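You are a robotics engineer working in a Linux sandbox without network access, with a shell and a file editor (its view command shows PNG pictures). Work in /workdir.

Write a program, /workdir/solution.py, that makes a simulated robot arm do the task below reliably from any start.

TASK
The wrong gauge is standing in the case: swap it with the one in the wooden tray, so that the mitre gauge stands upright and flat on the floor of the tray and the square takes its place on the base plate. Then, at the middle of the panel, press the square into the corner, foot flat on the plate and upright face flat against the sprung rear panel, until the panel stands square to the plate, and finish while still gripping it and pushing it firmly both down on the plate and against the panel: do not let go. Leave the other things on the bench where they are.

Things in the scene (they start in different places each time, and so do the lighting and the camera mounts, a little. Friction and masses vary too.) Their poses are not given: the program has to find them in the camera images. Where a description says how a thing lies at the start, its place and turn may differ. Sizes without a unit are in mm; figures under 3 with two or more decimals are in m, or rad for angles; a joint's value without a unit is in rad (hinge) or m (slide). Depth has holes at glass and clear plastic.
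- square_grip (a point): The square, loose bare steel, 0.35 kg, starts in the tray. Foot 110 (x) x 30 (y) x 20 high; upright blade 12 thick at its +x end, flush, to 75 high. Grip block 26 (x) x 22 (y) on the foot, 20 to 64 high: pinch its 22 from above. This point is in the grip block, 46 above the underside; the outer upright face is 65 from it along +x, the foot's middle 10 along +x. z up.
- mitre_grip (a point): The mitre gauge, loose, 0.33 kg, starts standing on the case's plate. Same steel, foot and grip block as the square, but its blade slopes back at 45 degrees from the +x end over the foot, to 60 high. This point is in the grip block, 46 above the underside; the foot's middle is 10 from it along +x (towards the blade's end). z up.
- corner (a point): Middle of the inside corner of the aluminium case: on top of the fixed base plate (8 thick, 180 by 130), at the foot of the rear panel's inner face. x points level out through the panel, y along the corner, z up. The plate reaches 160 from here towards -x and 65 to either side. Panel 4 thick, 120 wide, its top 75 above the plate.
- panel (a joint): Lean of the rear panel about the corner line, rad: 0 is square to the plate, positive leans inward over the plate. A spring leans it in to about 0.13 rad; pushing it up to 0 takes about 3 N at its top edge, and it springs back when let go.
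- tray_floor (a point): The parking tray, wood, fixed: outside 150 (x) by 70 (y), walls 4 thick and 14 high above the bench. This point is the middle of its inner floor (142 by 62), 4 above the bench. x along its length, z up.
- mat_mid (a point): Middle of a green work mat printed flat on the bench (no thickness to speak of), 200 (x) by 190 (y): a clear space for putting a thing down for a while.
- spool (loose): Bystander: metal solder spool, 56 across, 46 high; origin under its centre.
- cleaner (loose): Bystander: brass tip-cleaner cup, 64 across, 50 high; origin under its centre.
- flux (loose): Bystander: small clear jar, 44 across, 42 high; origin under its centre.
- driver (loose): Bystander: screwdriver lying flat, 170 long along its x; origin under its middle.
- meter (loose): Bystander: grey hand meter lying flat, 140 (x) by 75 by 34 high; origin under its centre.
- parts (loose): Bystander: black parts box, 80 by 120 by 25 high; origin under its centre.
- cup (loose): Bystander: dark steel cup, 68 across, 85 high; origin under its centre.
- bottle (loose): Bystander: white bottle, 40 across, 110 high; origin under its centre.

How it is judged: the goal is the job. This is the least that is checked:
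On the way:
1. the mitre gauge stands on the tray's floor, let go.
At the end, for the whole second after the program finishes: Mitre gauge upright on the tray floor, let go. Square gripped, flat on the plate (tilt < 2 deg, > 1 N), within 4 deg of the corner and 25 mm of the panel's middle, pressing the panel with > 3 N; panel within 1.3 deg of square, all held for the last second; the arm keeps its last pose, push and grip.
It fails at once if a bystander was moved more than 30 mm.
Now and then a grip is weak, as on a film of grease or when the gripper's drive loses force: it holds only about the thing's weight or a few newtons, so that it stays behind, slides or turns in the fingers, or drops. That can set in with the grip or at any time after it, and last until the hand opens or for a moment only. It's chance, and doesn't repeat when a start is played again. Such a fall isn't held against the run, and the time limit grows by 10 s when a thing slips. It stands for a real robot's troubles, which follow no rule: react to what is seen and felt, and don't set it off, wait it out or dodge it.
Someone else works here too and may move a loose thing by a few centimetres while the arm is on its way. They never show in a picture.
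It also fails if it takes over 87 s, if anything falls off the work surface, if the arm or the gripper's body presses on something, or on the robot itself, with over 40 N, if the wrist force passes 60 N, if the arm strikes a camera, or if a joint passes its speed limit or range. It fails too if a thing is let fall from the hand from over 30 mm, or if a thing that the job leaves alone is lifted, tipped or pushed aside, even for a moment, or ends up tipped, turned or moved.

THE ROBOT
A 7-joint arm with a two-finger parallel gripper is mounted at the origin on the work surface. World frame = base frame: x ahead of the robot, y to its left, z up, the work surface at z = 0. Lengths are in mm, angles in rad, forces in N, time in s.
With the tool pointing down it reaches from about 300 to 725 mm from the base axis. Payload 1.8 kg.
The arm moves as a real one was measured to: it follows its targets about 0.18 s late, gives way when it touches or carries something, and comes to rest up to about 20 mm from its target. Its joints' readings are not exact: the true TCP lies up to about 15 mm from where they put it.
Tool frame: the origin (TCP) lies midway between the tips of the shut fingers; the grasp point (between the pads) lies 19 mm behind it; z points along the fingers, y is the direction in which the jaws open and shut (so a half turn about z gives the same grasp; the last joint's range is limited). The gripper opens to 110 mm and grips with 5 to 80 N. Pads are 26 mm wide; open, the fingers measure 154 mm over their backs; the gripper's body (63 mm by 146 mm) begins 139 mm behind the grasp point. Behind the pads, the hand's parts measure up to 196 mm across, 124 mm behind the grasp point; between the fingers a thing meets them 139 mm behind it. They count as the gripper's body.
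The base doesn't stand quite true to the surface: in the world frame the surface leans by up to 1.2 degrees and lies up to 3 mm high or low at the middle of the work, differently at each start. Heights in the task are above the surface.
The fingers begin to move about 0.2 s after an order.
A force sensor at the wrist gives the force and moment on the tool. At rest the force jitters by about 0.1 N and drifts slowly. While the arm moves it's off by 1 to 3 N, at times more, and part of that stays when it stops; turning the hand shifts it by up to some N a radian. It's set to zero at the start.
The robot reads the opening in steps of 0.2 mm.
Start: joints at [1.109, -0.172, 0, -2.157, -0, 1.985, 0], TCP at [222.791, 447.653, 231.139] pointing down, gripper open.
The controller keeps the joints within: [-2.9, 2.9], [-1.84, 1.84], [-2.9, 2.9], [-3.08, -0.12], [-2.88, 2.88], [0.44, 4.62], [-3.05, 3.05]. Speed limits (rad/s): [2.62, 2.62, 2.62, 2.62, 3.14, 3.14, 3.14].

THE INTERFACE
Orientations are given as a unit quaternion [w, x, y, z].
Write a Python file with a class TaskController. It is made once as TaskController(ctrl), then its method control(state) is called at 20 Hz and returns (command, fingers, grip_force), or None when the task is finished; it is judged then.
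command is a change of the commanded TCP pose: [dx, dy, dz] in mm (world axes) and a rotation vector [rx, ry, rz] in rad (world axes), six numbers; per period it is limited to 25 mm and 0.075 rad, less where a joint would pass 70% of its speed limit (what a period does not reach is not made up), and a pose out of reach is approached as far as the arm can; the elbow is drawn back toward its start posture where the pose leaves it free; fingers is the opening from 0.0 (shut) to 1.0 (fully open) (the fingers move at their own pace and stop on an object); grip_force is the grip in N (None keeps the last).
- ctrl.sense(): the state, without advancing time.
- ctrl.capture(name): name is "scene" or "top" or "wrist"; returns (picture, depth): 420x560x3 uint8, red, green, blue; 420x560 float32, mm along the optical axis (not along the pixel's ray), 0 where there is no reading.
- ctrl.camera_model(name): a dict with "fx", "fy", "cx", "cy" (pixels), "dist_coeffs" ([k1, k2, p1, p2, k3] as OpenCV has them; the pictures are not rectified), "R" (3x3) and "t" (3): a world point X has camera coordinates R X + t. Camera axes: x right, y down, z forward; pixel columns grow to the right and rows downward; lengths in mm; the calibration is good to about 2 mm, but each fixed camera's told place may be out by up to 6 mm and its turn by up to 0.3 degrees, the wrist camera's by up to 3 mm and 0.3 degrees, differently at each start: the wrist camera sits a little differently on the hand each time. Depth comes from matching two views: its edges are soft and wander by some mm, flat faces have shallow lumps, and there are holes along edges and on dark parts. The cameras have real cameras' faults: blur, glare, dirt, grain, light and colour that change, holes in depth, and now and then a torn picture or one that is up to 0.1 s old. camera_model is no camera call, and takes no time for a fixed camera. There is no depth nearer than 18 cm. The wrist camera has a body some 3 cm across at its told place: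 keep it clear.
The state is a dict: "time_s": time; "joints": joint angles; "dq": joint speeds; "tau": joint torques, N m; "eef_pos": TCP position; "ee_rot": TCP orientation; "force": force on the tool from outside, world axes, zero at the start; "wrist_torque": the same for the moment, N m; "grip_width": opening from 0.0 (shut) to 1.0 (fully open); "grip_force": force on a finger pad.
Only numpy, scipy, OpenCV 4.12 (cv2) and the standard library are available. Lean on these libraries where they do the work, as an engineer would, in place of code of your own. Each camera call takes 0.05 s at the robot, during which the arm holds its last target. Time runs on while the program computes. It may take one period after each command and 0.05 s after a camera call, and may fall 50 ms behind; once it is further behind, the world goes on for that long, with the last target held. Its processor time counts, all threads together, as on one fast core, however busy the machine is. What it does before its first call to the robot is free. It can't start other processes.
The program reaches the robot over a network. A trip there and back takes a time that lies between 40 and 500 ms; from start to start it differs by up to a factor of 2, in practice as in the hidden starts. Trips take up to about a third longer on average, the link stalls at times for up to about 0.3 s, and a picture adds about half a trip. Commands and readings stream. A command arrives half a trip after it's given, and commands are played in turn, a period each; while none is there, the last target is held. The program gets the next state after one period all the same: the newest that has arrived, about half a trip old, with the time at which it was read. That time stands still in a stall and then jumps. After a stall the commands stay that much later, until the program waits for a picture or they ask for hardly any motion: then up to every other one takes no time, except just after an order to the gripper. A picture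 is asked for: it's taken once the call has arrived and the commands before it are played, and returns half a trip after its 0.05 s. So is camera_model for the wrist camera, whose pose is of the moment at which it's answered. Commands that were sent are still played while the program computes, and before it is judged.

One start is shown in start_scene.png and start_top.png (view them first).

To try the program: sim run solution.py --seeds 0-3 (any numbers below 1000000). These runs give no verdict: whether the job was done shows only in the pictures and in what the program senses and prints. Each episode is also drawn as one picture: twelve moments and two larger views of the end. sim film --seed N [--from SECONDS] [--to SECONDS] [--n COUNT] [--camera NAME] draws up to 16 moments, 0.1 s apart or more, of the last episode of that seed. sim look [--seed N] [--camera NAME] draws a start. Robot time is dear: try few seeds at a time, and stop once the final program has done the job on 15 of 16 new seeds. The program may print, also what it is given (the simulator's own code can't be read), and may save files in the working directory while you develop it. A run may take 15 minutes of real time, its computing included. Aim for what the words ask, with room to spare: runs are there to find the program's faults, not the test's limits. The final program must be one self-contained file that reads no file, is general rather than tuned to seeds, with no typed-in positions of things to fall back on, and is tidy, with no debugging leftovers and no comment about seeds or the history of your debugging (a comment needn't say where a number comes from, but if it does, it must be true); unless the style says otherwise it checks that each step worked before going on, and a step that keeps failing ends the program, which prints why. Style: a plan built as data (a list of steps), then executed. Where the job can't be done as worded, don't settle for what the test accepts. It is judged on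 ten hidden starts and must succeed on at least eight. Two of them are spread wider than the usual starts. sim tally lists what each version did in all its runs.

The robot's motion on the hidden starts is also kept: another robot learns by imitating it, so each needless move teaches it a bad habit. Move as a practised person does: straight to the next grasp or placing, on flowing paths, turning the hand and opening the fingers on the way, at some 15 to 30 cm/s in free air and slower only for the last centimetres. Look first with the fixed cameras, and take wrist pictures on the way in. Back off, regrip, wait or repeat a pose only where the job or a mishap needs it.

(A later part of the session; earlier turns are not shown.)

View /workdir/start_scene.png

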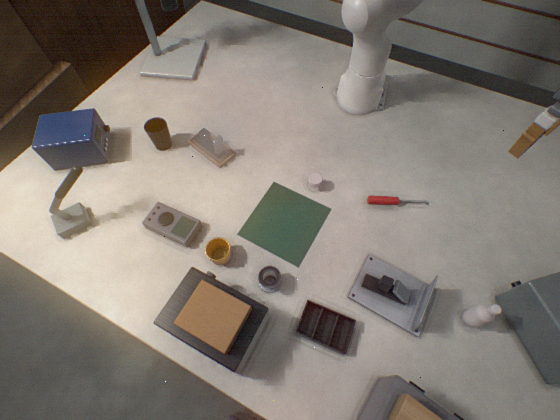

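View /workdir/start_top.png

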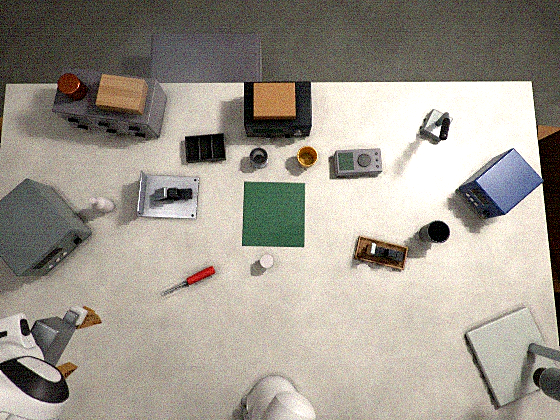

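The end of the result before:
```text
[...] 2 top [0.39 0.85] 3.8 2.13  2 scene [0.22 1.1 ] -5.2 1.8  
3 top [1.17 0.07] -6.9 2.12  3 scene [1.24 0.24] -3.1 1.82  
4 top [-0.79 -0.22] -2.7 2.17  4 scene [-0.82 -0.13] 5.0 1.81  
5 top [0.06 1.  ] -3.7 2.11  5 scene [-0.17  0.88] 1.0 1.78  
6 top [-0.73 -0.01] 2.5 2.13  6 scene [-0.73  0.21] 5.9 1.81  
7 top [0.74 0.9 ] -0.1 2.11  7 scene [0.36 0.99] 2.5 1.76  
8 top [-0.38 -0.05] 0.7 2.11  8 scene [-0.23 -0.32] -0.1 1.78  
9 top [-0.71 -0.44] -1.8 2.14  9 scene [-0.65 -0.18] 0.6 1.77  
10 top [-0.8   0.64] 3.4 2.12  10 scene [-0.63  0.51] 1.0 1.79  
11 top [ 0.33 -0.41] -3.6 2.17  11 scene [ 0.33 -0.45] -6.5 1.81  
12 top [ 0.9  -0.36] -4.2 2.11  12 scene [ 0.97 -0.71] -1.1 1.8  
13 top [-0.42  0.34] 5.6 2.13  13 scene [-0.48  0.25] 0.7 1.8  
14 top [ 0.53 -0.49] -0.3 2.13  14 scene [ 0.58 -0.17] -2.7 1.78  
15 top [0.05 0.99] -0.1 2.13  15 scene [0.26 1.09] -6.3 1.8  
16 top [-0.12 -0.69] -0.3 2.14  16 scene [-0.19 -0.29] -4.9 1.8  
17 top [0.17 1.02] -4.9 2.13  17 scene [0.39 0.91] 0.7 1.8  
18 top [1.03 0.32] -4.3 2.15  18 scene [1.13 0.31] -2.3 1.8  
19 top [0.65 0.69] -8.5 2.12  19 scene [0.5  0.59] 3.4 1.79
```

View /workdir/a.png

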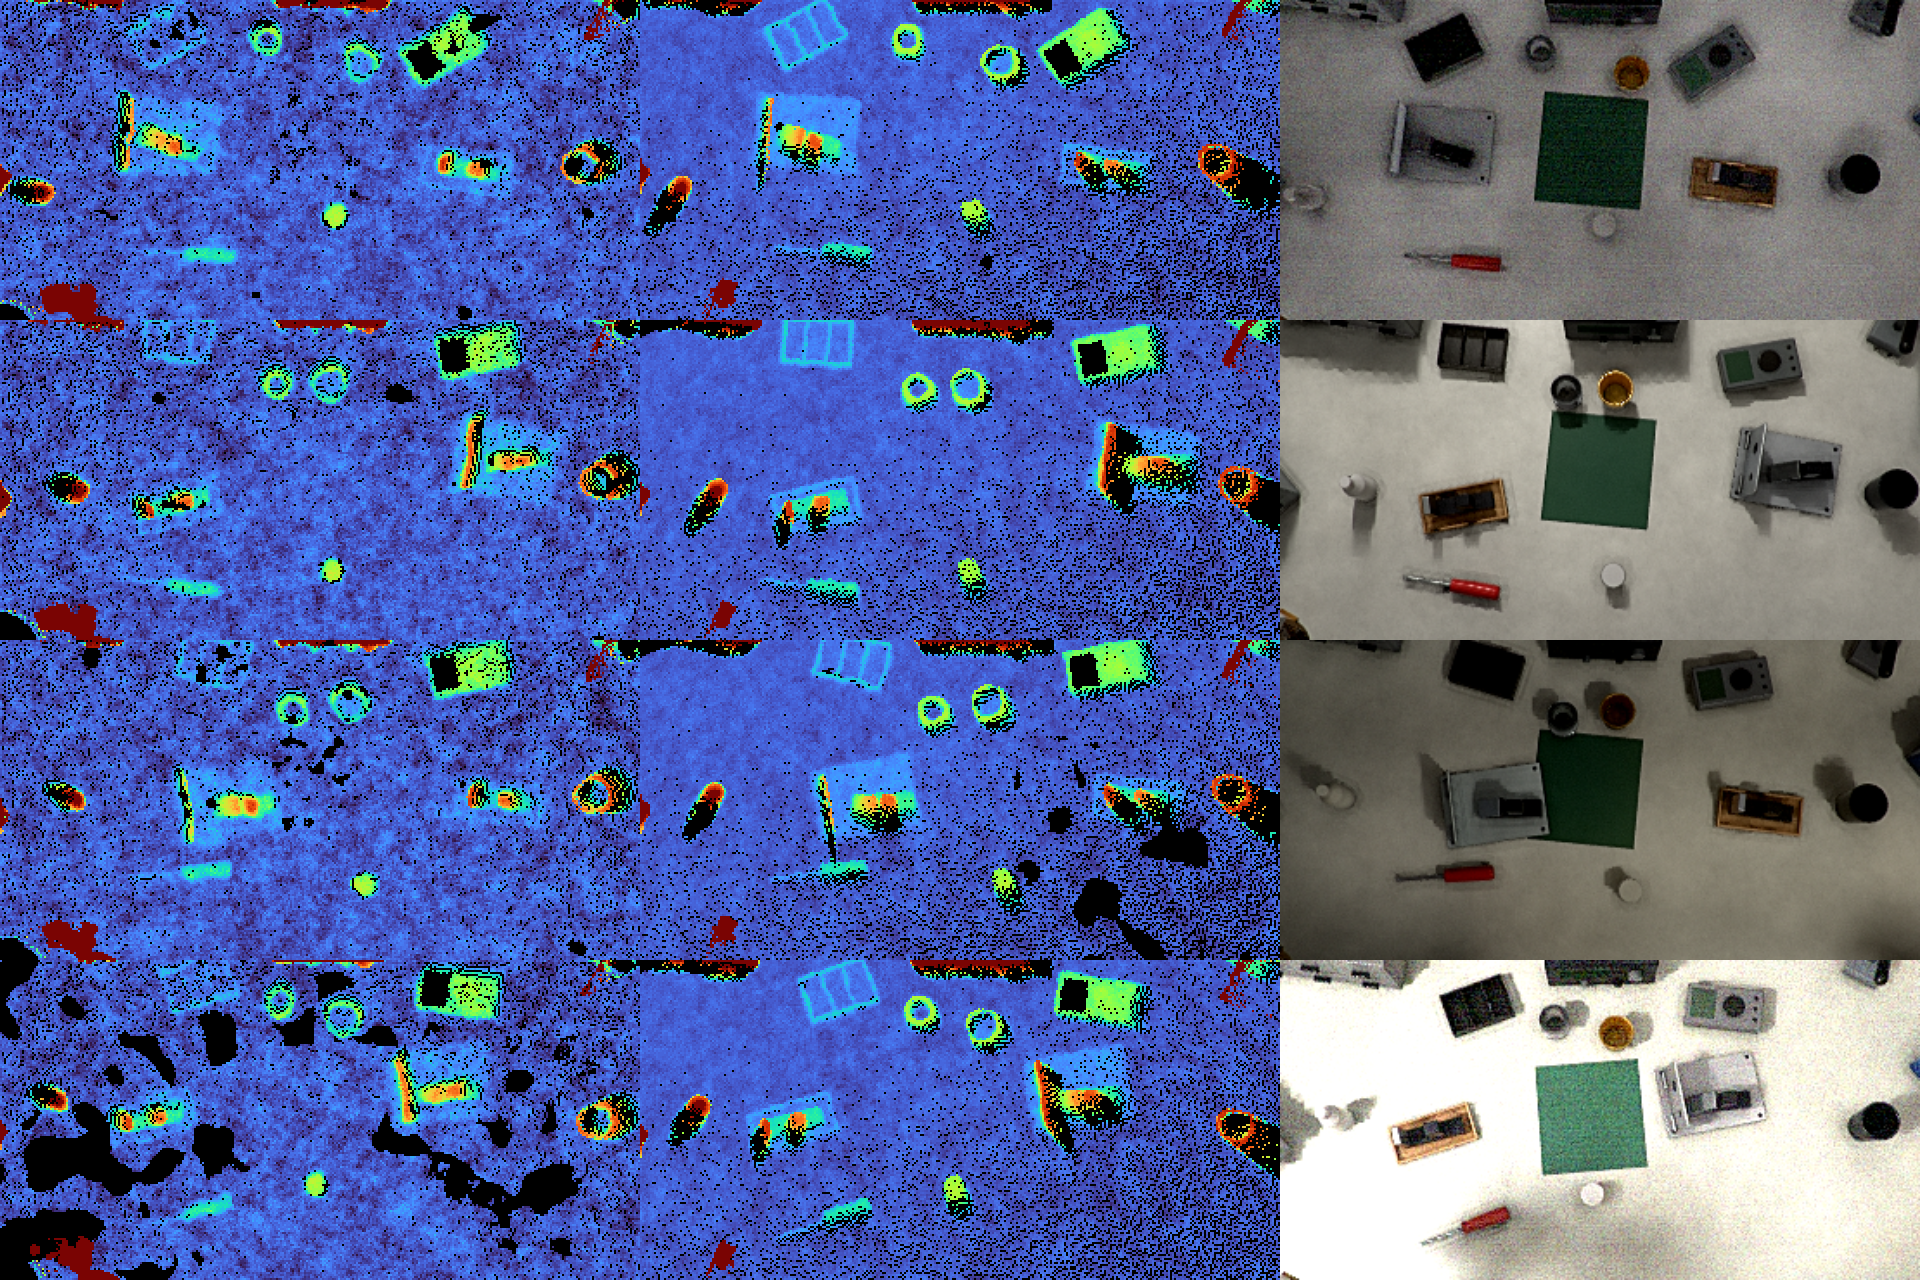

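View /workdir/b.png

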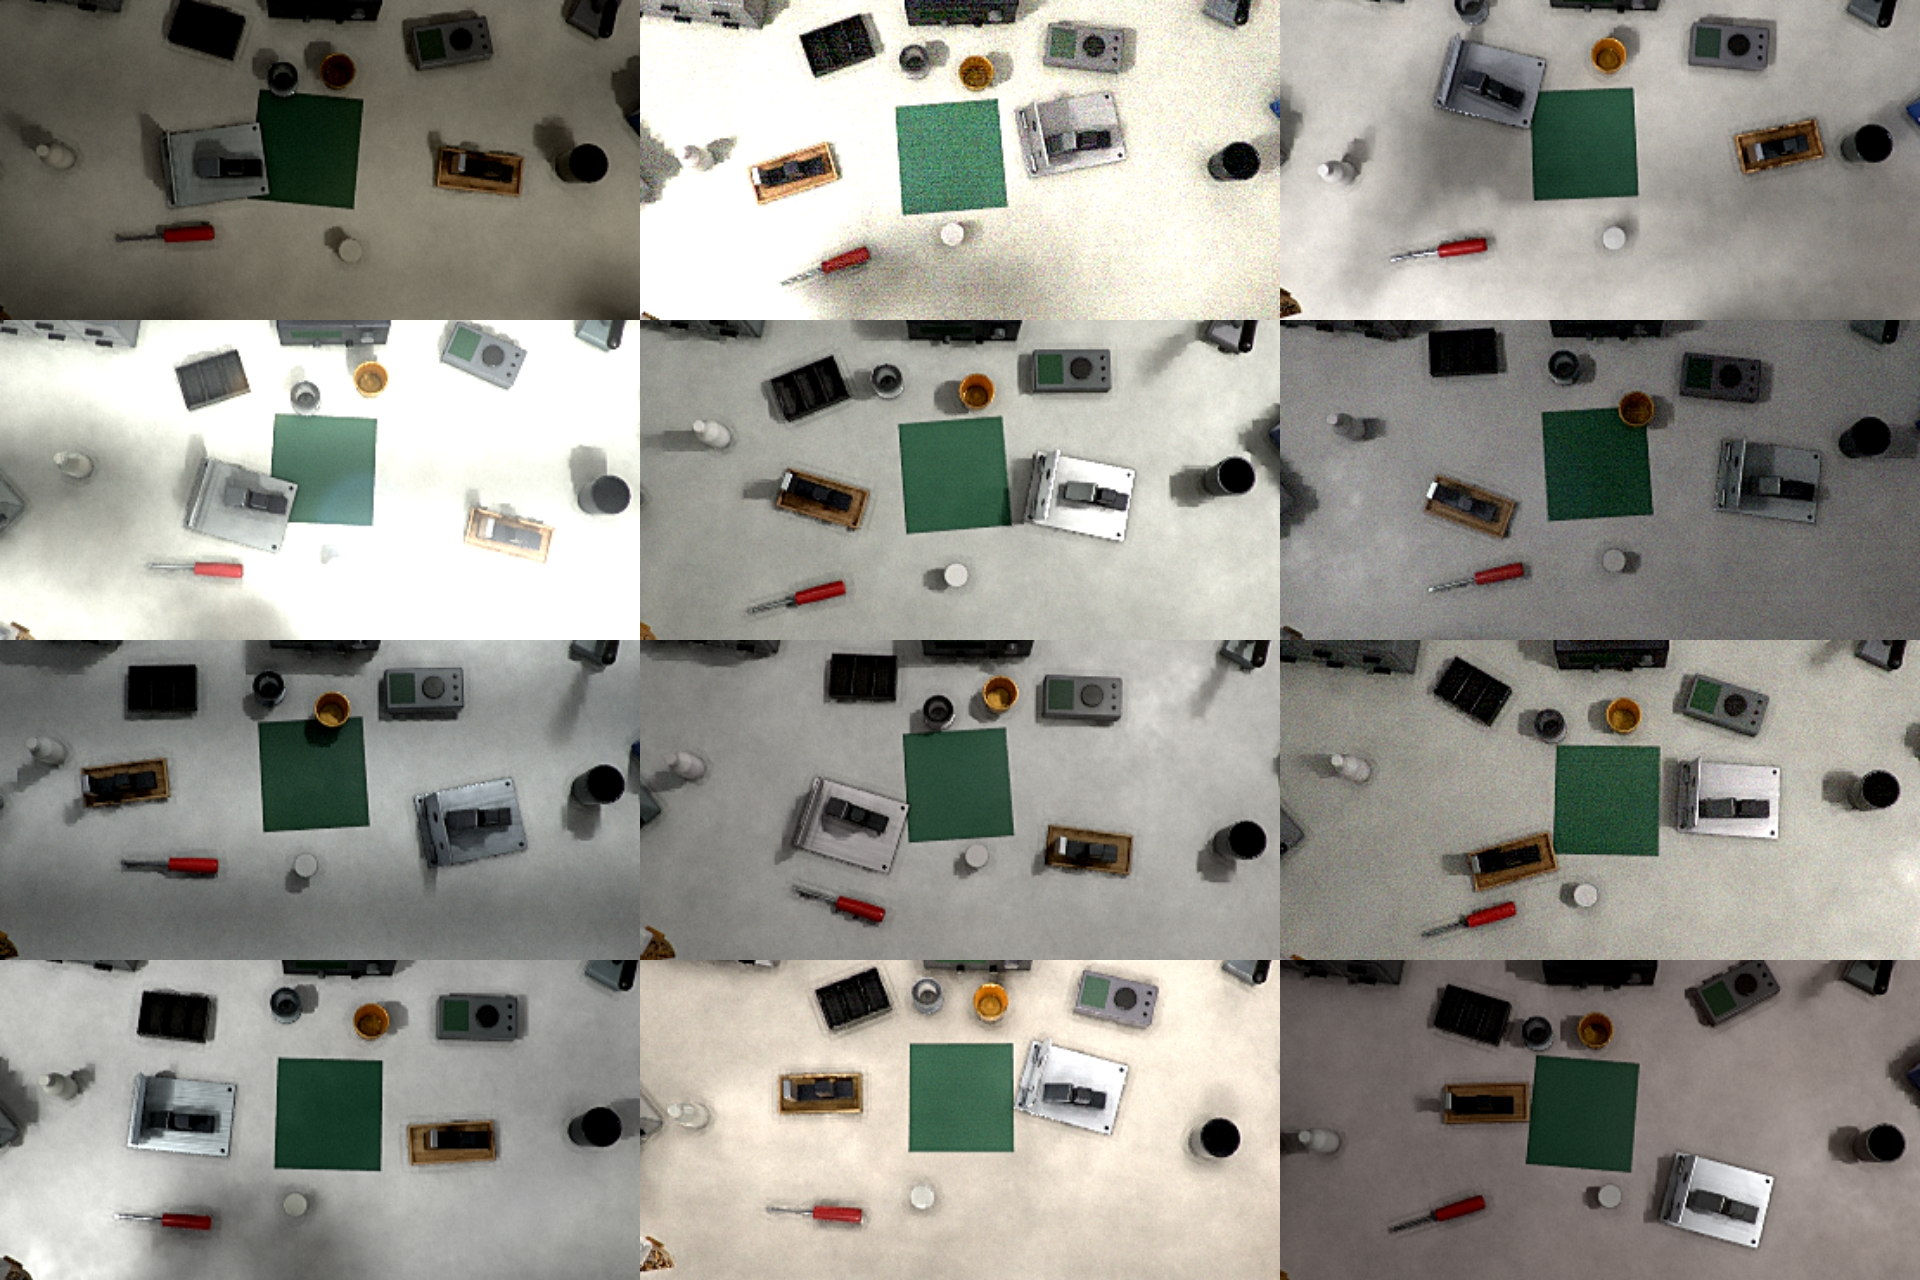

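```bash
cd /workdir; cat > per.py <<'E'
import numpy as np, cv2
from scipy.spatial.transform import Rotation as Rot
def rz(a):
    c,s=np.cos(a),np.sin(a); return np.array([[c,-s,0],[s,c,0],[0,0,1.]])
def rays(m):
    v,u=np.mgrid[:420,:560].astype(np.float32)
    K=np.array([[m['fx'],0,m['cx']],[0,m['fy'],m['cy']],[0,0,1]])
    xy=cv2.undistortPoints(np.stack([u,v],-1).reshape(-1,1,2),K,np.asarray(m['dist_coeffs'],float)).reshape(420,560,2)
    return np.dstack([xy,np.ones((420,560),np.float32)])
def cloud(d,m,r): return (r*d[...,None]-m['t'])@m['R']
def plane(P,tols=(25,12,7,5,4)):
    A=np.c_[P[:,:2],np.ones(len(P))];c=np.array([0,0,np.median(P[:,2])])
    for t in tols:
        k=np.abs(P[:,2]-A@c)<t; c=np.linalg.lstsq(A[k],P[k,2],rcond=None)[0]
    return c
CELL=4.;X0,Y0,NX,NY=200,-600,150,300
def hmap(P):
    a=((P[:,0]-X0)/CELL+.5).astype(int);b=((P[:,1]-Y0)/CELL+.5).astype(int);ok=(a>=0)&(a<NX)&(b>=0)&(b<NY)
    H=np.full((NX,NY),-99.,np.float32);np.maximum.at(H,(a[ok],b[ok]),P[ok,2].astype(np.float32));H[H<-20]=np.nan
    return H
def box(x,y,x0,x1,hw): return (x>=x0)&(x<=x1)&(np.abs(y)<=hw)
def t_square(x,y):
    ring=box(x,y,-75,95,45)
    return [(14,2.*box(x,y,-45,65,15)-1.*ring*~box(x,y,-49,69,19)*.5),
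            (42,3.*(box(x,y,-13,13,11)|box(x,y,51,67,15))-1.*(box(x,y,-60,-18,20)|box(x,y,20,44,20))-.3*ring*(np.abs(y)>22))]
def t_case(x,y):
    return [(4,.5*box(x,y,-160,20,65)-.7*(box(x,y,-180,40,85)&~box(x,y,-162,22,67))),
            (35,3.*box(x,y,-12,2,60)-.5*(box(x,y,-180,40,85)&~box(x,y,-20,12,66)&~box(x,y,-170,-20,45))),
            (35,.15*box(x,y,-130,-30,25))]
def t_mitre(x,y):
    ring=box(x,y,-65,72,36)
    return [(19,1.5*box(x,y,-45,65,15)-ring*~box(x,y,-49,69,19)*1.),
            (46,2.*(box(x,y,-13,13,11)|box(x,y,18,42,15))-1.*(box(x,y,-60,-18,20)|box(x,y,54,68,20))-.5*ring*(np.abs(y)>22))]
def search(maps,tf,R,angles,mask=None):
    n=int(R/CELL);gx,gy=np.mgrid[-n:n+1,-n:n+1]*CELL
    ev={};S=[]
    for a in angles:
        c,s=np.cos(a),np.sin(a);sc=0
        for lv,T in tf(c*gx+s*gy,-s*gx+c*gy):
            if lv not in ev: ev[lv]=sum(np.nan_to_num(np.clip((H-lv)/max(3,lv/4),-1,1)) for H in maps).astype(np.float32)/len(maps)
            sc=sc+cv2.filter2D(ev[lv],-1,T.astype(np.float32),borderType=cv2.BORDER_CONSTANT)
        tot=sum(np.abs(T).sum() for _,T in tf(c*gx+s*gy,-s*gx+c*gy))
        S.append(sc/tot)
    S=np.array(S)
    if mask is not None:S[:,~mask]=-1
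    k,i,j=np.unravel_index(S.argmax(),S.shape);best=S.max()
    ii,jj=np.mgrid[:NX,:NY];far=np.hypot(ii-i,jj-j)>25
    flip=np.abs((angles-angles[k]+np.pi)%(2*np.pi)-np.pi)>1
    return np.array([X0+i*CELL,Y0+j*CELL,angles[k]]),best,S[:,far].max(),S[flip][:,~far].max()
if __name__=='__main__':
    import pickle,time
    ims=[]
    for i in range(20):
        D=pickle.load(open(f'data/s{i}.pkl','rb'));maps=[];t=time.time()
        for n in ['top','scene']:
            im,d=D[n][0];m=D[n+'_m'];P=cloud(d,m,rays(m))[d>0]
            P=P[(P[:,0]>200)&(P[:,0]<800)&(np.abs(P[:,1])<600)]
            c=plane(P[::7]);P[:,2]-=P[:,:2]@c[:2]+c[2];maps.append(hmap(P))
        A=np.radians(np.arange(0,360,10))
        gx,gy=np.mgrid[:NX,:NY]*CELL;gx+=X0;gy+=Y0
        case=search(maps,t_case,200,A);p=case[0]
        lx=(gx-p[0])*np.cos(p[2])+(gy-p[1])*np.sin(p[2]);ly=-(gx-p[0])*np.sin(p[2])+(gy-p[1])*np.cos(p[2])
        mit=search(maps,t_mitre,90,A,box(lx,ly,-170,-30,70));sq=search(maps,t_square,110,A,~box(lx,ly,-190,50,90))
        print(i,*[f'{r[0][:2]} {np.degrees(r[0][2]):.0f} {r[1]:.2f} {r[2]:.2f} {r[3]:.2f} |' for r in (case,mit,sq)],round(time.time()-t,2))
E
python3 per.py
```

```text
0 [580. 244.] 70 0.66 0.52 0.39 | [540. 140.] 90 0.75 0.26 0.72 | [ 484. -124.] 100 0.71 0.50 0.49 | 0.65
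1 [ 588. -248.] 100 0.69 0.48 0.45 | [ 612. -336.] 90 0.64 0.18 0.50 | [560. 340.] 90 0.71 0.44 0.59 | 0.64
2 [408. 384.] 80 0.65 0.47 0.39 | [396. 284.] 90 0.73 -1.00 0.67 | [ 524. -244.] 70 0.68 0.49 0.52 | 0.64
3 [ 600. -268.] 90 0.65 0.45 0.36 | [ 592. -372.] 90 0.63 0.26 0.48 | [412. 332.] 70 0.77 0.47 0.58 | 0.66
4 [528. 388.] 80 0.63 0.46 0.43 | [492. 300.] 90 0.78 0.28 0.67 | [ 504. -176.] 80 0.75 0.49 0.56 | 0.64
5 [ 436. -168.] 80 0.70 0.47 0.42 | [ 408. -252.] 80 0.64 0.21 0.51 | [596. 300.] 70 0.82 0.48 0.59 | 0.64
6 [564. 340.] 90 0.66 0.48 0.42 | [548. 256.] 70 0.79 0.22 0.66 | [ 504. -272.] 80 0.72 0.48 0.57 | 0.64
7 [ 564. -256.] 80 0.69 0.47 0.37 | [ 552. -356.] 90 0.64 -1.00 0.50 | [480. 240.] 100 0.79 0.48 0.57 | 0.64
8 [508. 236.] 100 0.65 0.50 0.39 | [512. 124.] 90 0.77 0.22 0.73 | [ 520. -324.] 80 0.67 0.50 0.52 | 0.65
9 [ 568. -140.] 100 0.67 0.44 0.37 | [ 564. -236.] 90 0.64 0.30 0.47 | [524. 284.] 100 0.76 0.47 0.52 | 0.64
10 [660. 256.] 80 0.70 0.50 0.41 | [628. 168.] 70 0.83 0.22 0.72 | [ 540. -348.] 110 0.72 0.50 0.56 | 0.65
11 [508. 216.] 70 0.62 0.48 0.39 | [488. 108.] 80 0.81 0.27 0.75 | [ 424. -340.] 80 0.63 0.50 0.46 | 0.65
12 [ 516. -160.] 80 0.70 0.48 0.40 | [ 500. -268.] 80 0.70 0.36 0.64 | [500. 224.] 70 0.80 0.48 0.59 | 0.64
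13 [ 532. -240.] 80 0.68 0.47 0.39 | [ 508. -340.] 90 0.62 0.25 0.51 | [480. 224.] 70 0.79 0.50 0.58 | 0.64
14 [ 460. -216.] 100 0.67 0.47 0.39 | [ 484. -308.] 100 0.69 0.18 0.56 | [532. 328.] 100 0.81 0.49 0.60 | 0.64
15 [492. 272.] 70 0.67 0.49 0.43 | [484. 184.] 70 0.80 0.28 0.66 | [ 428. -228.] 90 0.73 0.49 0.57 | 0.65
16 [ 536. -156.] 90 0.60 0.45 0.38 | [ 520. -252.] 90 0.68 0.29 0.52 | [440. 164.] 100 0.76 0.49 0.59 | 0.65
17 [528. 332.] 90 0.61 0.46 0.41 | [512. 244.] 90 0.76 0.22 0.62 | [ 492. -240.] 90 0.70 0.47 0.55 | 0.65
18 [ 596. -128.] 70 0.68 0.47 0.41 | [ 552. -208.] 80 0.71 0.21 0.52 | [556. 248.] 100 0.81 0.48 0.59 | 0.65
19 [ 412. -156.] 80 0.65 0.43 0.38 | [ 384. -248.] 70 0.63 0.26 0.54 | [564. 184.] 90 0.73 0.48 0.55 | 0.64
```

```bash
cd /workdir; sed '/^if __name__/,$d' per.py > probe2.py; cat >> probe2.py <<'E'
import pickle,time
def quat(q): return Rot.from_quat(np.r_[q[1:],q[0]])
def down(yaw): return Rot.from_matrix(rz(yaw)@np.diag([1,-1,-1.]))
class TaskController:
    def __init__(s,c):
        s.c=c;s.g=s.run();s.log=[];s.pics=[];s.f=1.;s.F=40;s.tag=''
    def control(s,st):
        s.st=st
        try: r=next(s.g)
        except StopIteration:
            fn='/workdir/data/d_%d.pkl'%(time.time()*1000);pickle.dump((s.log,s.pics,s.info),open(fn,'wb'));print(fn);return None
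        s.log.append((st,s.p.copy(),s.R.as_quat(),s.tag));return r
    def to(s,p,R):
        d=np.r_[p-s.p,(R*s.R.inv()).as_rotvec()];s.p=p.copy();s.R=R;return d,s.f,s.F
    def move(s,p,R,T):
        p0,R0=s.p.copy(),s.R;rv=(R*R0.inv()).as_rotvec();n=int(T*20)
        for k in range(1,n+1):
            u=k/n;u=u**3*(10-15*u+6*u*u)
            yield s.to(p0+(np.array(p)-p0)*u,Rot.from_rotvec(rv*u)*R0)
    def wait(s,T):
        for k in range(int(T*20)): yield s.to(s.p,s.R)
    def pic(s,tag):
        a=s.c.sense();im,d=s.c.capture('wrist');b=s.c.sense();m=s.c.camera_model('wrist');c=s.c.sense()
        s.pics.append((tag,im,d,m,a,b,c))
    def run(s):
        s.p=np.array([222.791,447.653,231.139]);s.R=down(1.109)
        maps=[]
        for n in ['top','scene']:
            im,d=s.c.capture(n);m=s.c.camera_model(n);P=cloud(d,m,rays(m))[d>0]
            P=P[(P[:,0]>200)&(P[:,0]<800)&(np.abs(P[:,1])<600)]
            c=plane(P[::7]);P[:,2]-=P[:,:2]@c[:2]+c[2];maps.append(hmap(P))
        A=np.radians(np.arange(40,140,5))
        gx,gy=np.mgrid[:NX,:NY]*CELL;gx+=X0;gy+=Y0
        p=search(maps,t_case,200,A)[0]
        lx=(gx-p[0])*np.cos(p[2])+(gy-p[1])*np.sin(p[2]);ly=-(gx-p[0])*np.sin(p[2])+(gy-p[1])*np.cos(p[2])
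        mit=search(maps,t_mitre,90,A,box(lx,ly,-170,-30,70))[0];sq=search(maps,t_square,110,A,~box(lx,ly,-190,50,90))[0]
        s.info=(p,mit,sq,c);s.pic('start')
        s.f=.6
        for nm,o in (('mitre',mit),('square',sq)):
            s.tag='go'+nm
            yield from s.move([o[0],o[1],170],down(o[2]),2.8);yield from s.wait(.6);s.pic(nm+'170')
            yield from s.move([o[0],o[1],105],down(o[2]),.8);yield from s.wait(.6);s.pic(nm+'105')
            if nm=='mitre':yield from s.move([o[0],o[1],170],down(o[2]),.6)
        s.tag='down'
        tg=np.array([o[0],o[1],38+o[:2]@c[:2]])
        yield from s.move(tg+s.p-s.st['eef_pos'],s.R,1.);yield from s.wait(.6);s.pic('at')
        s.tag='close';s.f=0;yield from s.wait(1.5);s.pic('closed')
        s.tag='lift';yield from s.move(s.p+[0,0,70],s.R,.8);yield from s.wait(.8);s.pic('lifted')
        s.tag='carry';yield from s.move([530,0,s.p[2]],down(np.pi/2),1.8);yield from s.wait(.8);s.pic('mat')
        s.tag='lower';yield from s.move(s.p-[0,0,50],s.R,.8)
        while s.st['force'][2]<15 and s.p[2]>-20: yield s.to(s.p-[0,0,.7],s.R)
        s.tag='rest';yield from s.wait(.8);s.pic('set')
        for ax in ([0,1,0],[1,0,0]):
            s.tag='rot%d'%ax[0];R0=s.R
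            yield from s.move(s.p,Rot.from_rotvec(np.array(ax)*.04)*R0,.8);yield from s.wait(.3)
            yield from s.move(s.p,Rot.from_rotvec(-np.array(ax)*.04)*R0,1.4);yield from s.wait(.3)
            yield from s.move(s.p,R0,.8)
        s.tag='slide';yield from s.move(s.p+[0,25,0],s.R,1.5);yield from s.wait(.5)
        s.tag='open';s.f=.6;yield from s.wait(1)
E
sim run probe2.py --seeds 1-2
```

```text
seed 1: stopped at 0.31 s: the program stopped with an error, or used up its computing time (0.31 s)
  peaks (forces smoothed over 0.04 s; joint_speed as a share of its limit): {'wrist_N': 0.03, 'joint_speed': 0.0}
  printed:
    Traceback (most recent call last):
      File "/workdir/probe2.py", line 58, in control
        try: r=next(s.g)
               ~~~~^^^^^
      File "/workdir/probe2.py", line 85, in run
        mit=search(maps,t_mitre,90,A,box(lx,ly,-170,-30,70))[0];sq=search(maps,t_square,110,A,~box(lx,ly,-190,50,90))[0]
            ~~~~~~^^^^^^^^^^^^^^^^^^^^^^^^^^^^^^^^^^^^^^^^^^
      File "/workdir/probe2.py", line 49, in search
        return np.array([X0+i*CELL,Y0+j*CELL,angles[k]]),best,S[:,far].max(),S[flip][:,~far].max()
                                                                             ~~~~~~~~~~~~~~~~~~~^^
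    ValueError: zero-size array to reduction operation maximum which has no identity
seed 2: stopped at 0.40 s: the program stopped with an error, or used up its computing time (0.4 s)
  peaks (forces smoothed over 0.04 s; joint_speed as a share of its limit): {'wrist_N': 0.04, 'joint_speed': 0.0}
  printed:
    Traceback (most recent call last):
      File "/workdir/probe2.py", line 58, in control
        try: r=next(s.g)
               ~~~~^^^^^
      File "/workdir/probe2.py", line 85, in run
        mit=search(maps,t_mitre,90,A,box(lx,ly,-170,-30,70))[0];sq=search(maps,t_square,110,A,~box(lx,ly,-190,50,90))[0]
            ~~~~~~^^^^^^^^^^^^^^^^^^^^^^^^^^^^^^^^^^^^^^^^^^
      File "/workdir/probe2.py", line 49, in search
        return np.array([X0+i*CELL,Y0+j*CELL,angles[k]]),best,S[:,far].max(),S[flip][:,~far].max()
                                                                             ~~~~~~~~~~~~~~~~~~~^^
    ValueError: zero-size array to reduction operation maximum which has no identity
2 run
```

```bash
cd /workdir; sed -i 's/,S\[flip\]\[:,~far\].max()//' probe2.py; sim run probe2.py --seeds 1-2 | tee probe.log;  i=1; for f in $(grep pkl probe.log); do mv $f data/d$i.pkl; i=$((i+1)); done
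cat > v3.py <<'E'
import pickle,numpy as np,cv2
from per import *
np.set_printoptions(precision=2,suppress=True,linewidth=200)
for i in (1,2):
    log,pics,info=pickle.load(open(f'data/d{i}.pkl','rb'));T=[]
    for tag,im,d,m,a,b,c in pics[1:9]:
        W=cloud(d,m,rays(m));pl=plane(W[d>0][::9]);h=W[...,2]-W[...,:2]@pl[:2]-pl[2]
        print(tag,a['time_s'],b['time_s'],c['time_s'],np.degrees(pl[:2]),np.degrees(info[3][:2]),b['eef_pos'][:2]@pl[:2]+pl[2])
        v=cv2.applyColorMap(np.clip((h+10)*255/100,0,255).astype(np.uint8),cv2.COLORMAP_TURBO);v[d==0]=0
        T.append(np.hstack([im[...,::-1],v]))
    cv2.imwrite('ab'[i-1]+'.png',np.vstack([np.hstack(T[k:k+2]) for k in range(0,8,2)]))
E
python3 v3.py
```

View /workdir/a.png

View /workdir/b.png

```text
seed 1: ran (37.09 s, 0.42 s of it while the program computed)
  peaks (forces smoothed over 0.04 s; joint_speed as a share of its limit): {'wrist_N': 20.89, 'joint_speed': 0.55}
  printed:
    /workdir/data/d_1799221657693.pkl
seed 2: ran (37.32 s, 0.42 s of it while the program computed)
  peaks (forces smoothed over 0.04 s; joint_speed as a share of its limit): {'wrist_N': 21.4, 'joint_speed': 0.19}
  printed:
    /workdir/data/d_1799221658191.pkl
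seed 1 drawn, picture: /workdir/pics/film_24_1.png
seed 2 drawn, picture: /workdir/pics/film_24_2.png
2 run
mitre170 4.3083 4.475 4.5583 [-1.07 -1.8 ] [-0.88  0.1 ] 6.0474504031262555
mitre105 5.9417 6.1083 6.1917 [-0.91 -1.84] [-0.88  0.1 ] 6.602358076024348
square170 10.1833 10.3417 10.4167 [ 0.62 -1.01] [-0.88  0.1 ] 6.541104215475176
square105 11.8167 11.975 12.05 [ 0.52 -0.88] [-0.88  0.1 ] 6.394529557708202
at 13.65 13.8083 13.9 [ 0.37 -0.85] [-0.88  0.1 ] 5.972292011466057
closed 15.3917 15.5333 15.65 [ 0.38 -0.89] [-0.88  0.1 ] 5.942162496756517
lifted 17.25 17.4167 17.5 [ 0.43 -0.95] [-0.88  0.1 ] 6.48443566665664
mat 20.1 20.275 20.3417 [-0.08 -1.25] [-0.88  0.1 ] 6.361971767389358
mitre170 4.4 4.5417 4.6083 [1.68 0.26] [0.19 1.09] 5.929530378683791
mitre105 6.0167 6.1667 6.225 [1.56 0.39] [0.19 1.09] 5.9922585895469025
square170 10.225 10.4417 10.5167 [ 0.52 -0.67] [0.19 1.09] 0.039324673063988236
square105 11.9167 12.05 12.1167 [ 0.55 -0.61] [0.19 1.09] -0.08467114828488764
at 13.725 13.875 13.9417 [ 0.56 -0.57] [0.19 1.09] -0.0019038456745317234
closed 15.4333 15.5833 15.6417 [ 0.56 -0.59] [0.19 1.09] -0.0869469011145716
lifted 17.1917 17.5 17.5667 [ 0.54 -0.73] [0.19 1.09] 0.13049790662343685
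mat 20.1667 20.45 20.5167 [ 1.16 -0.52] [0.19 1.09] 2.8373555958046195
```

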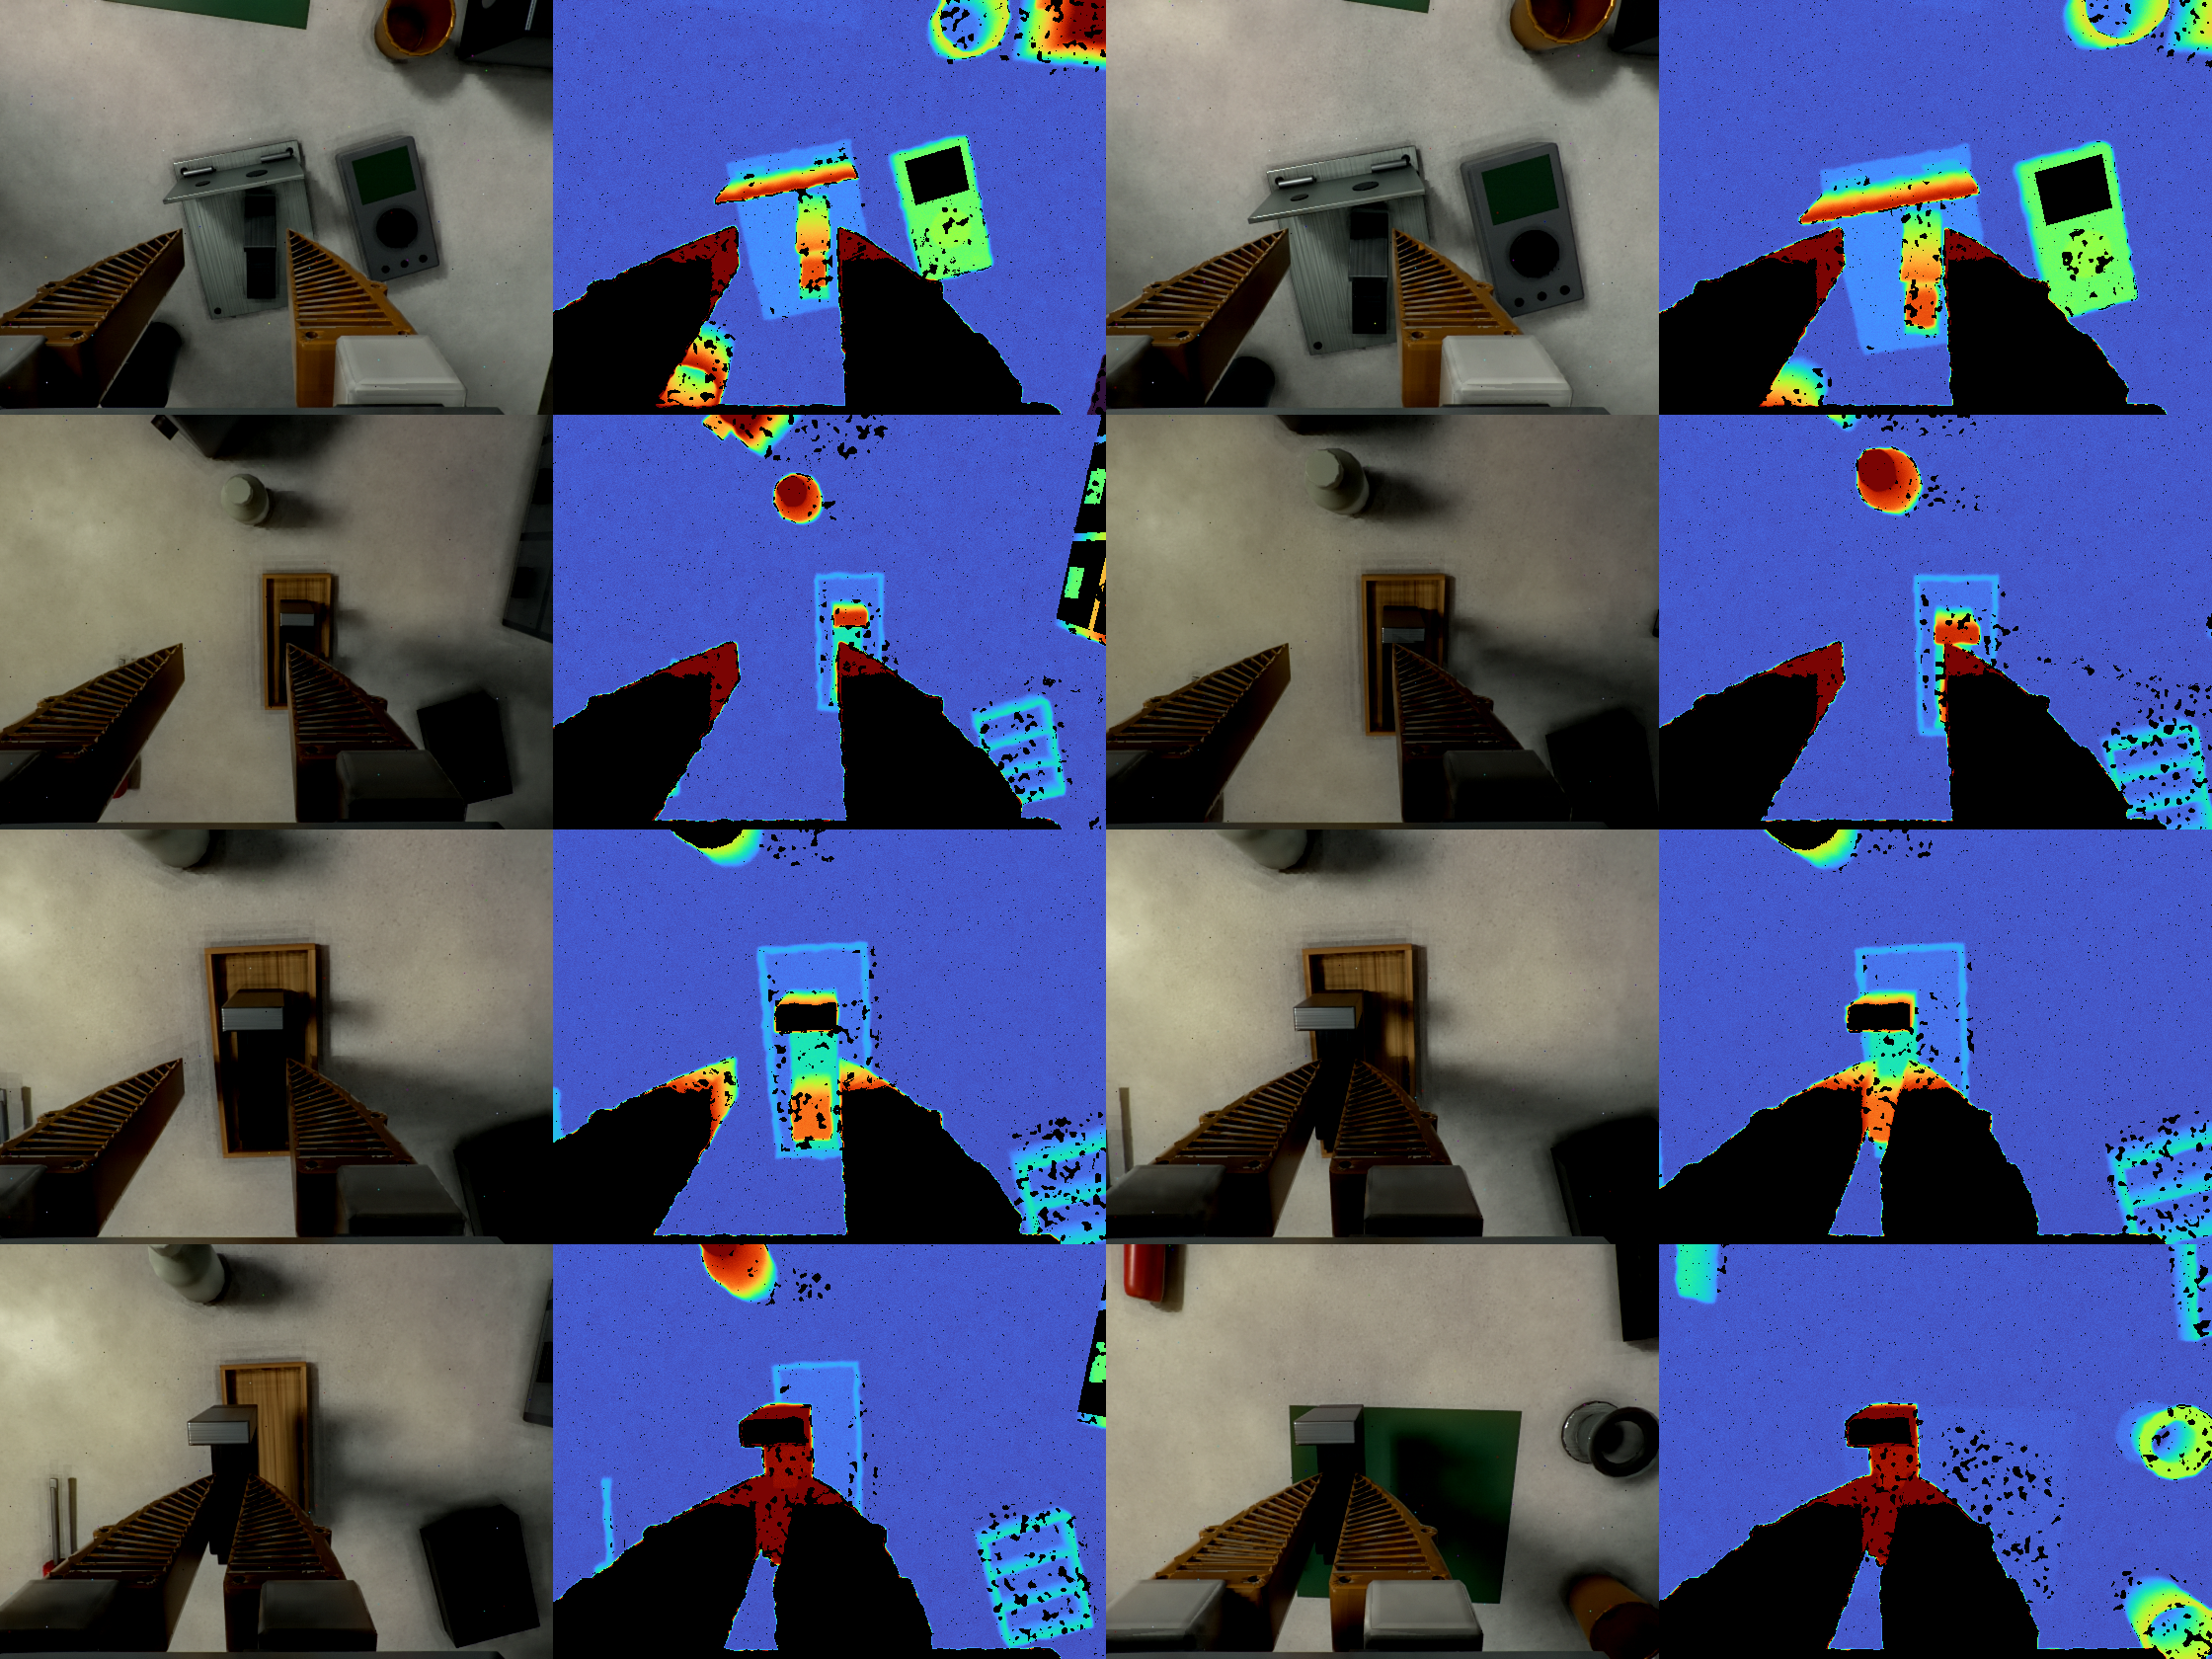

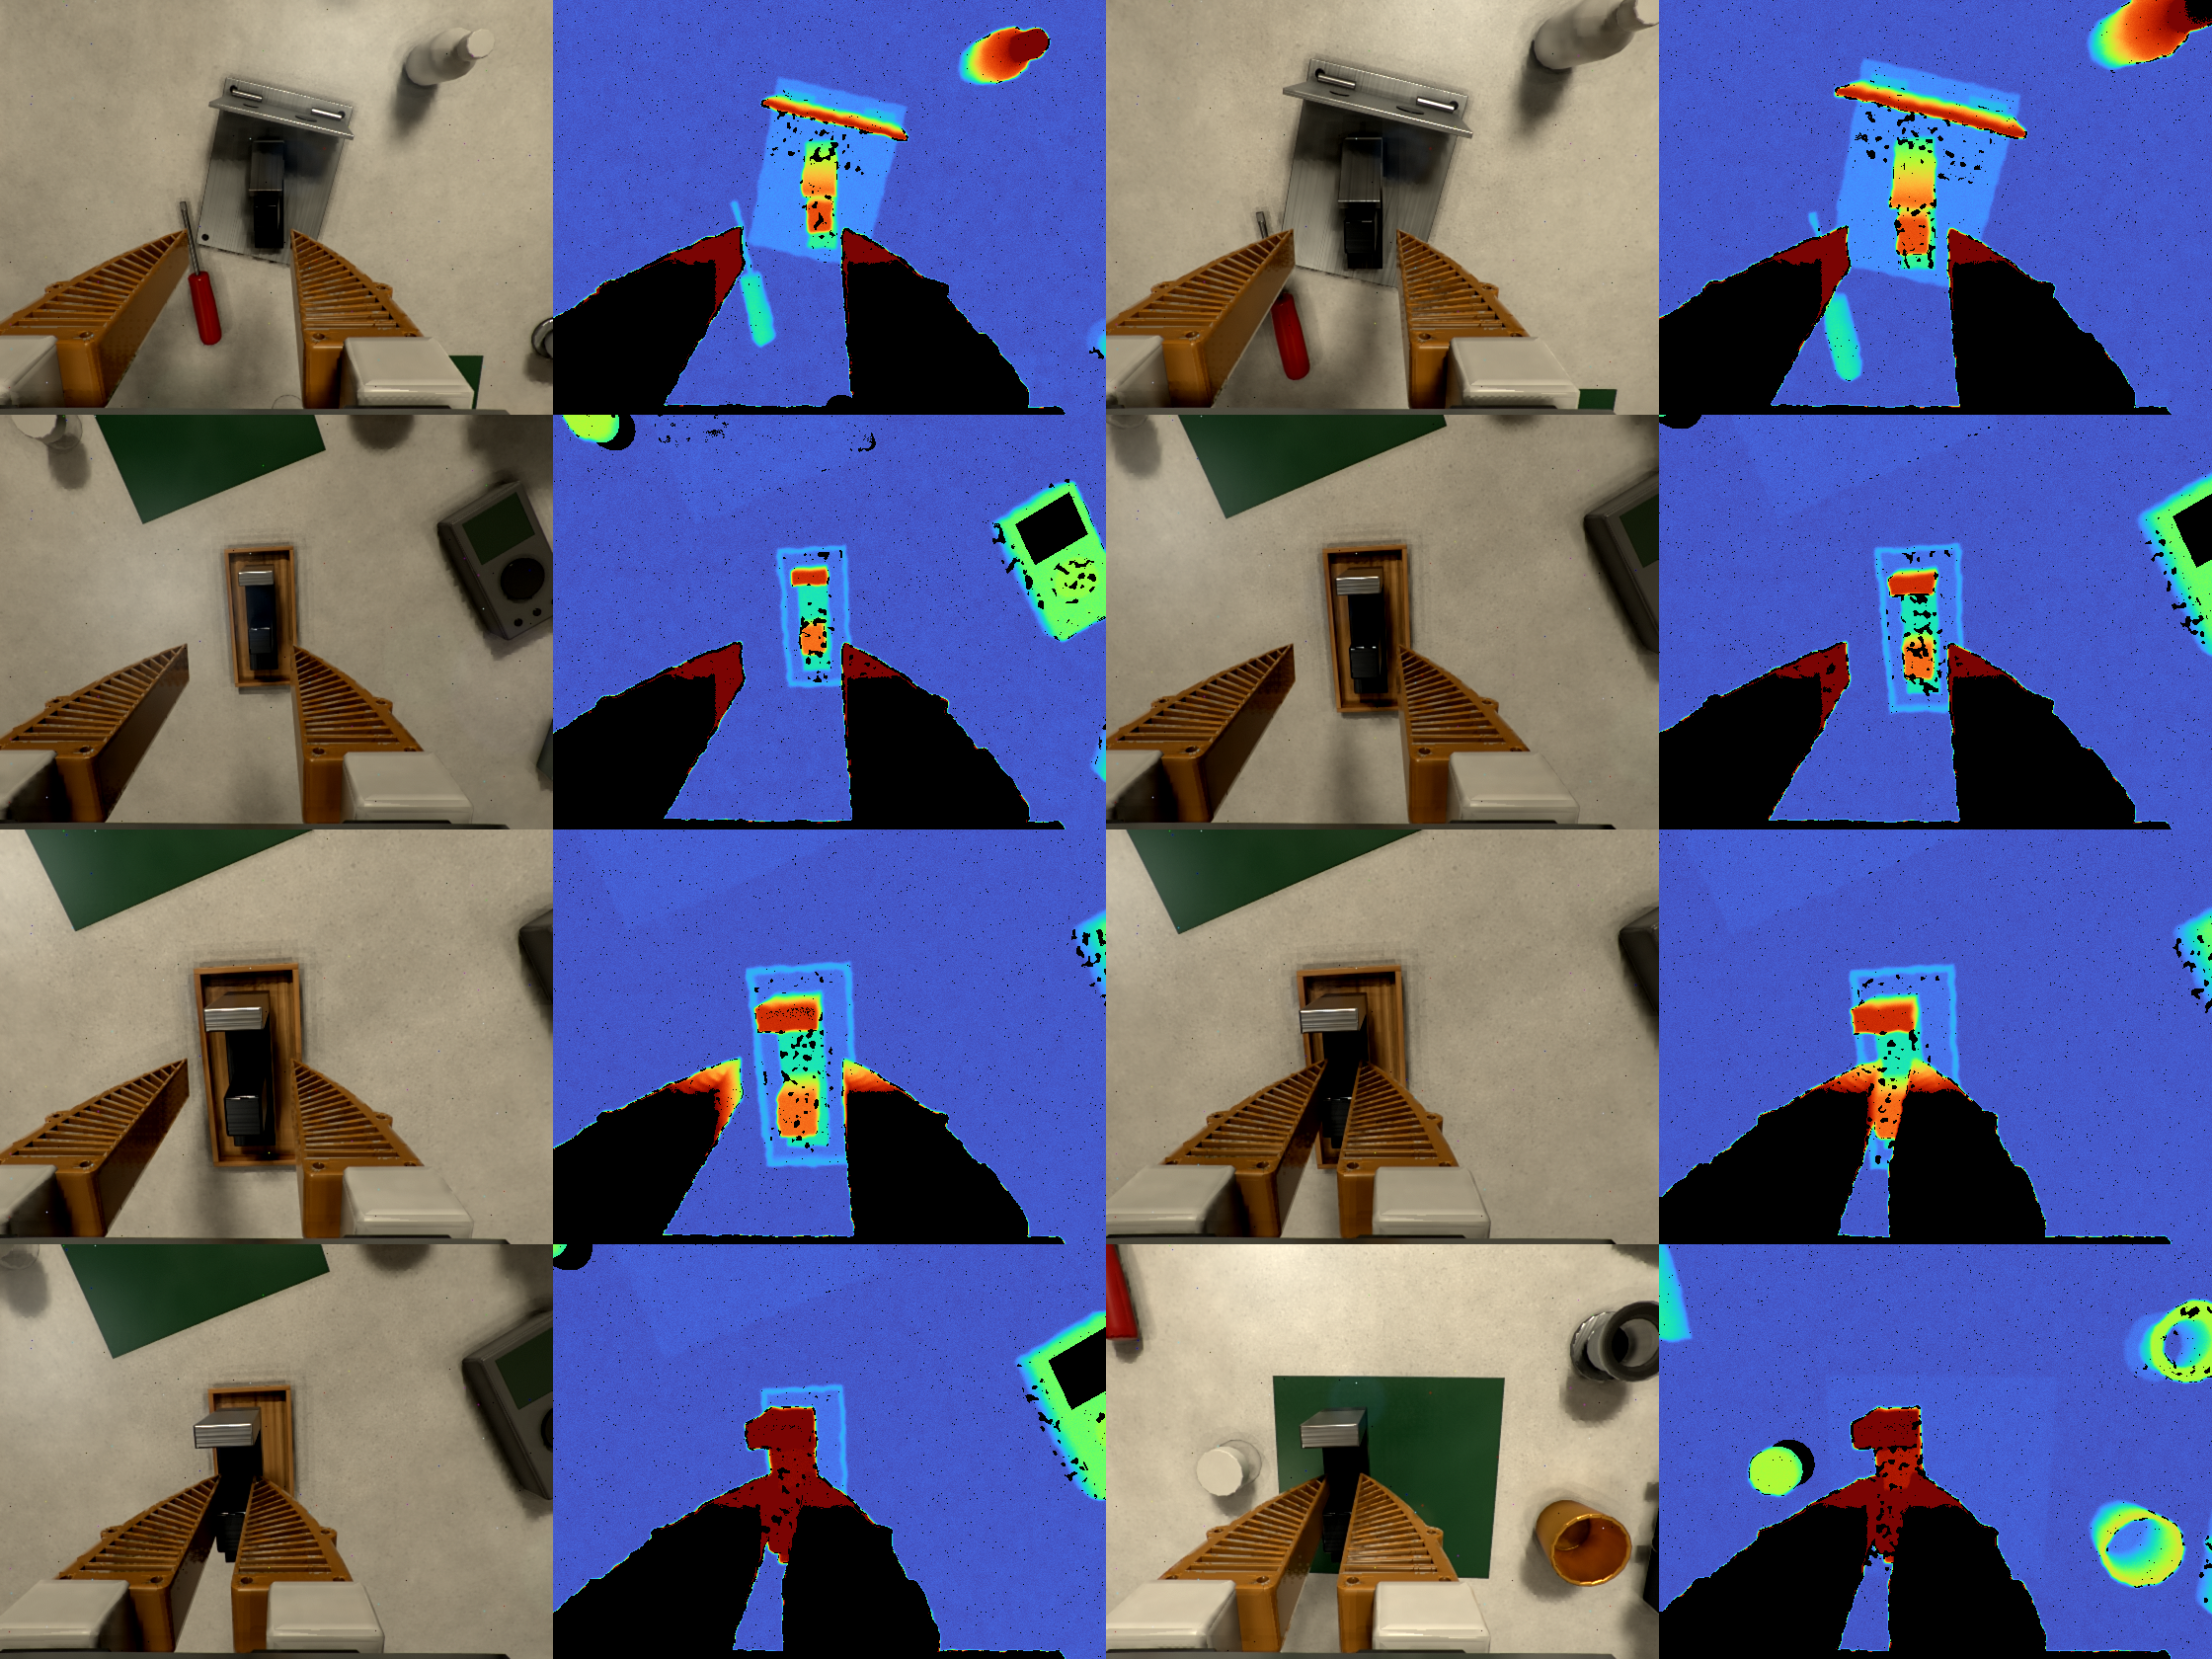

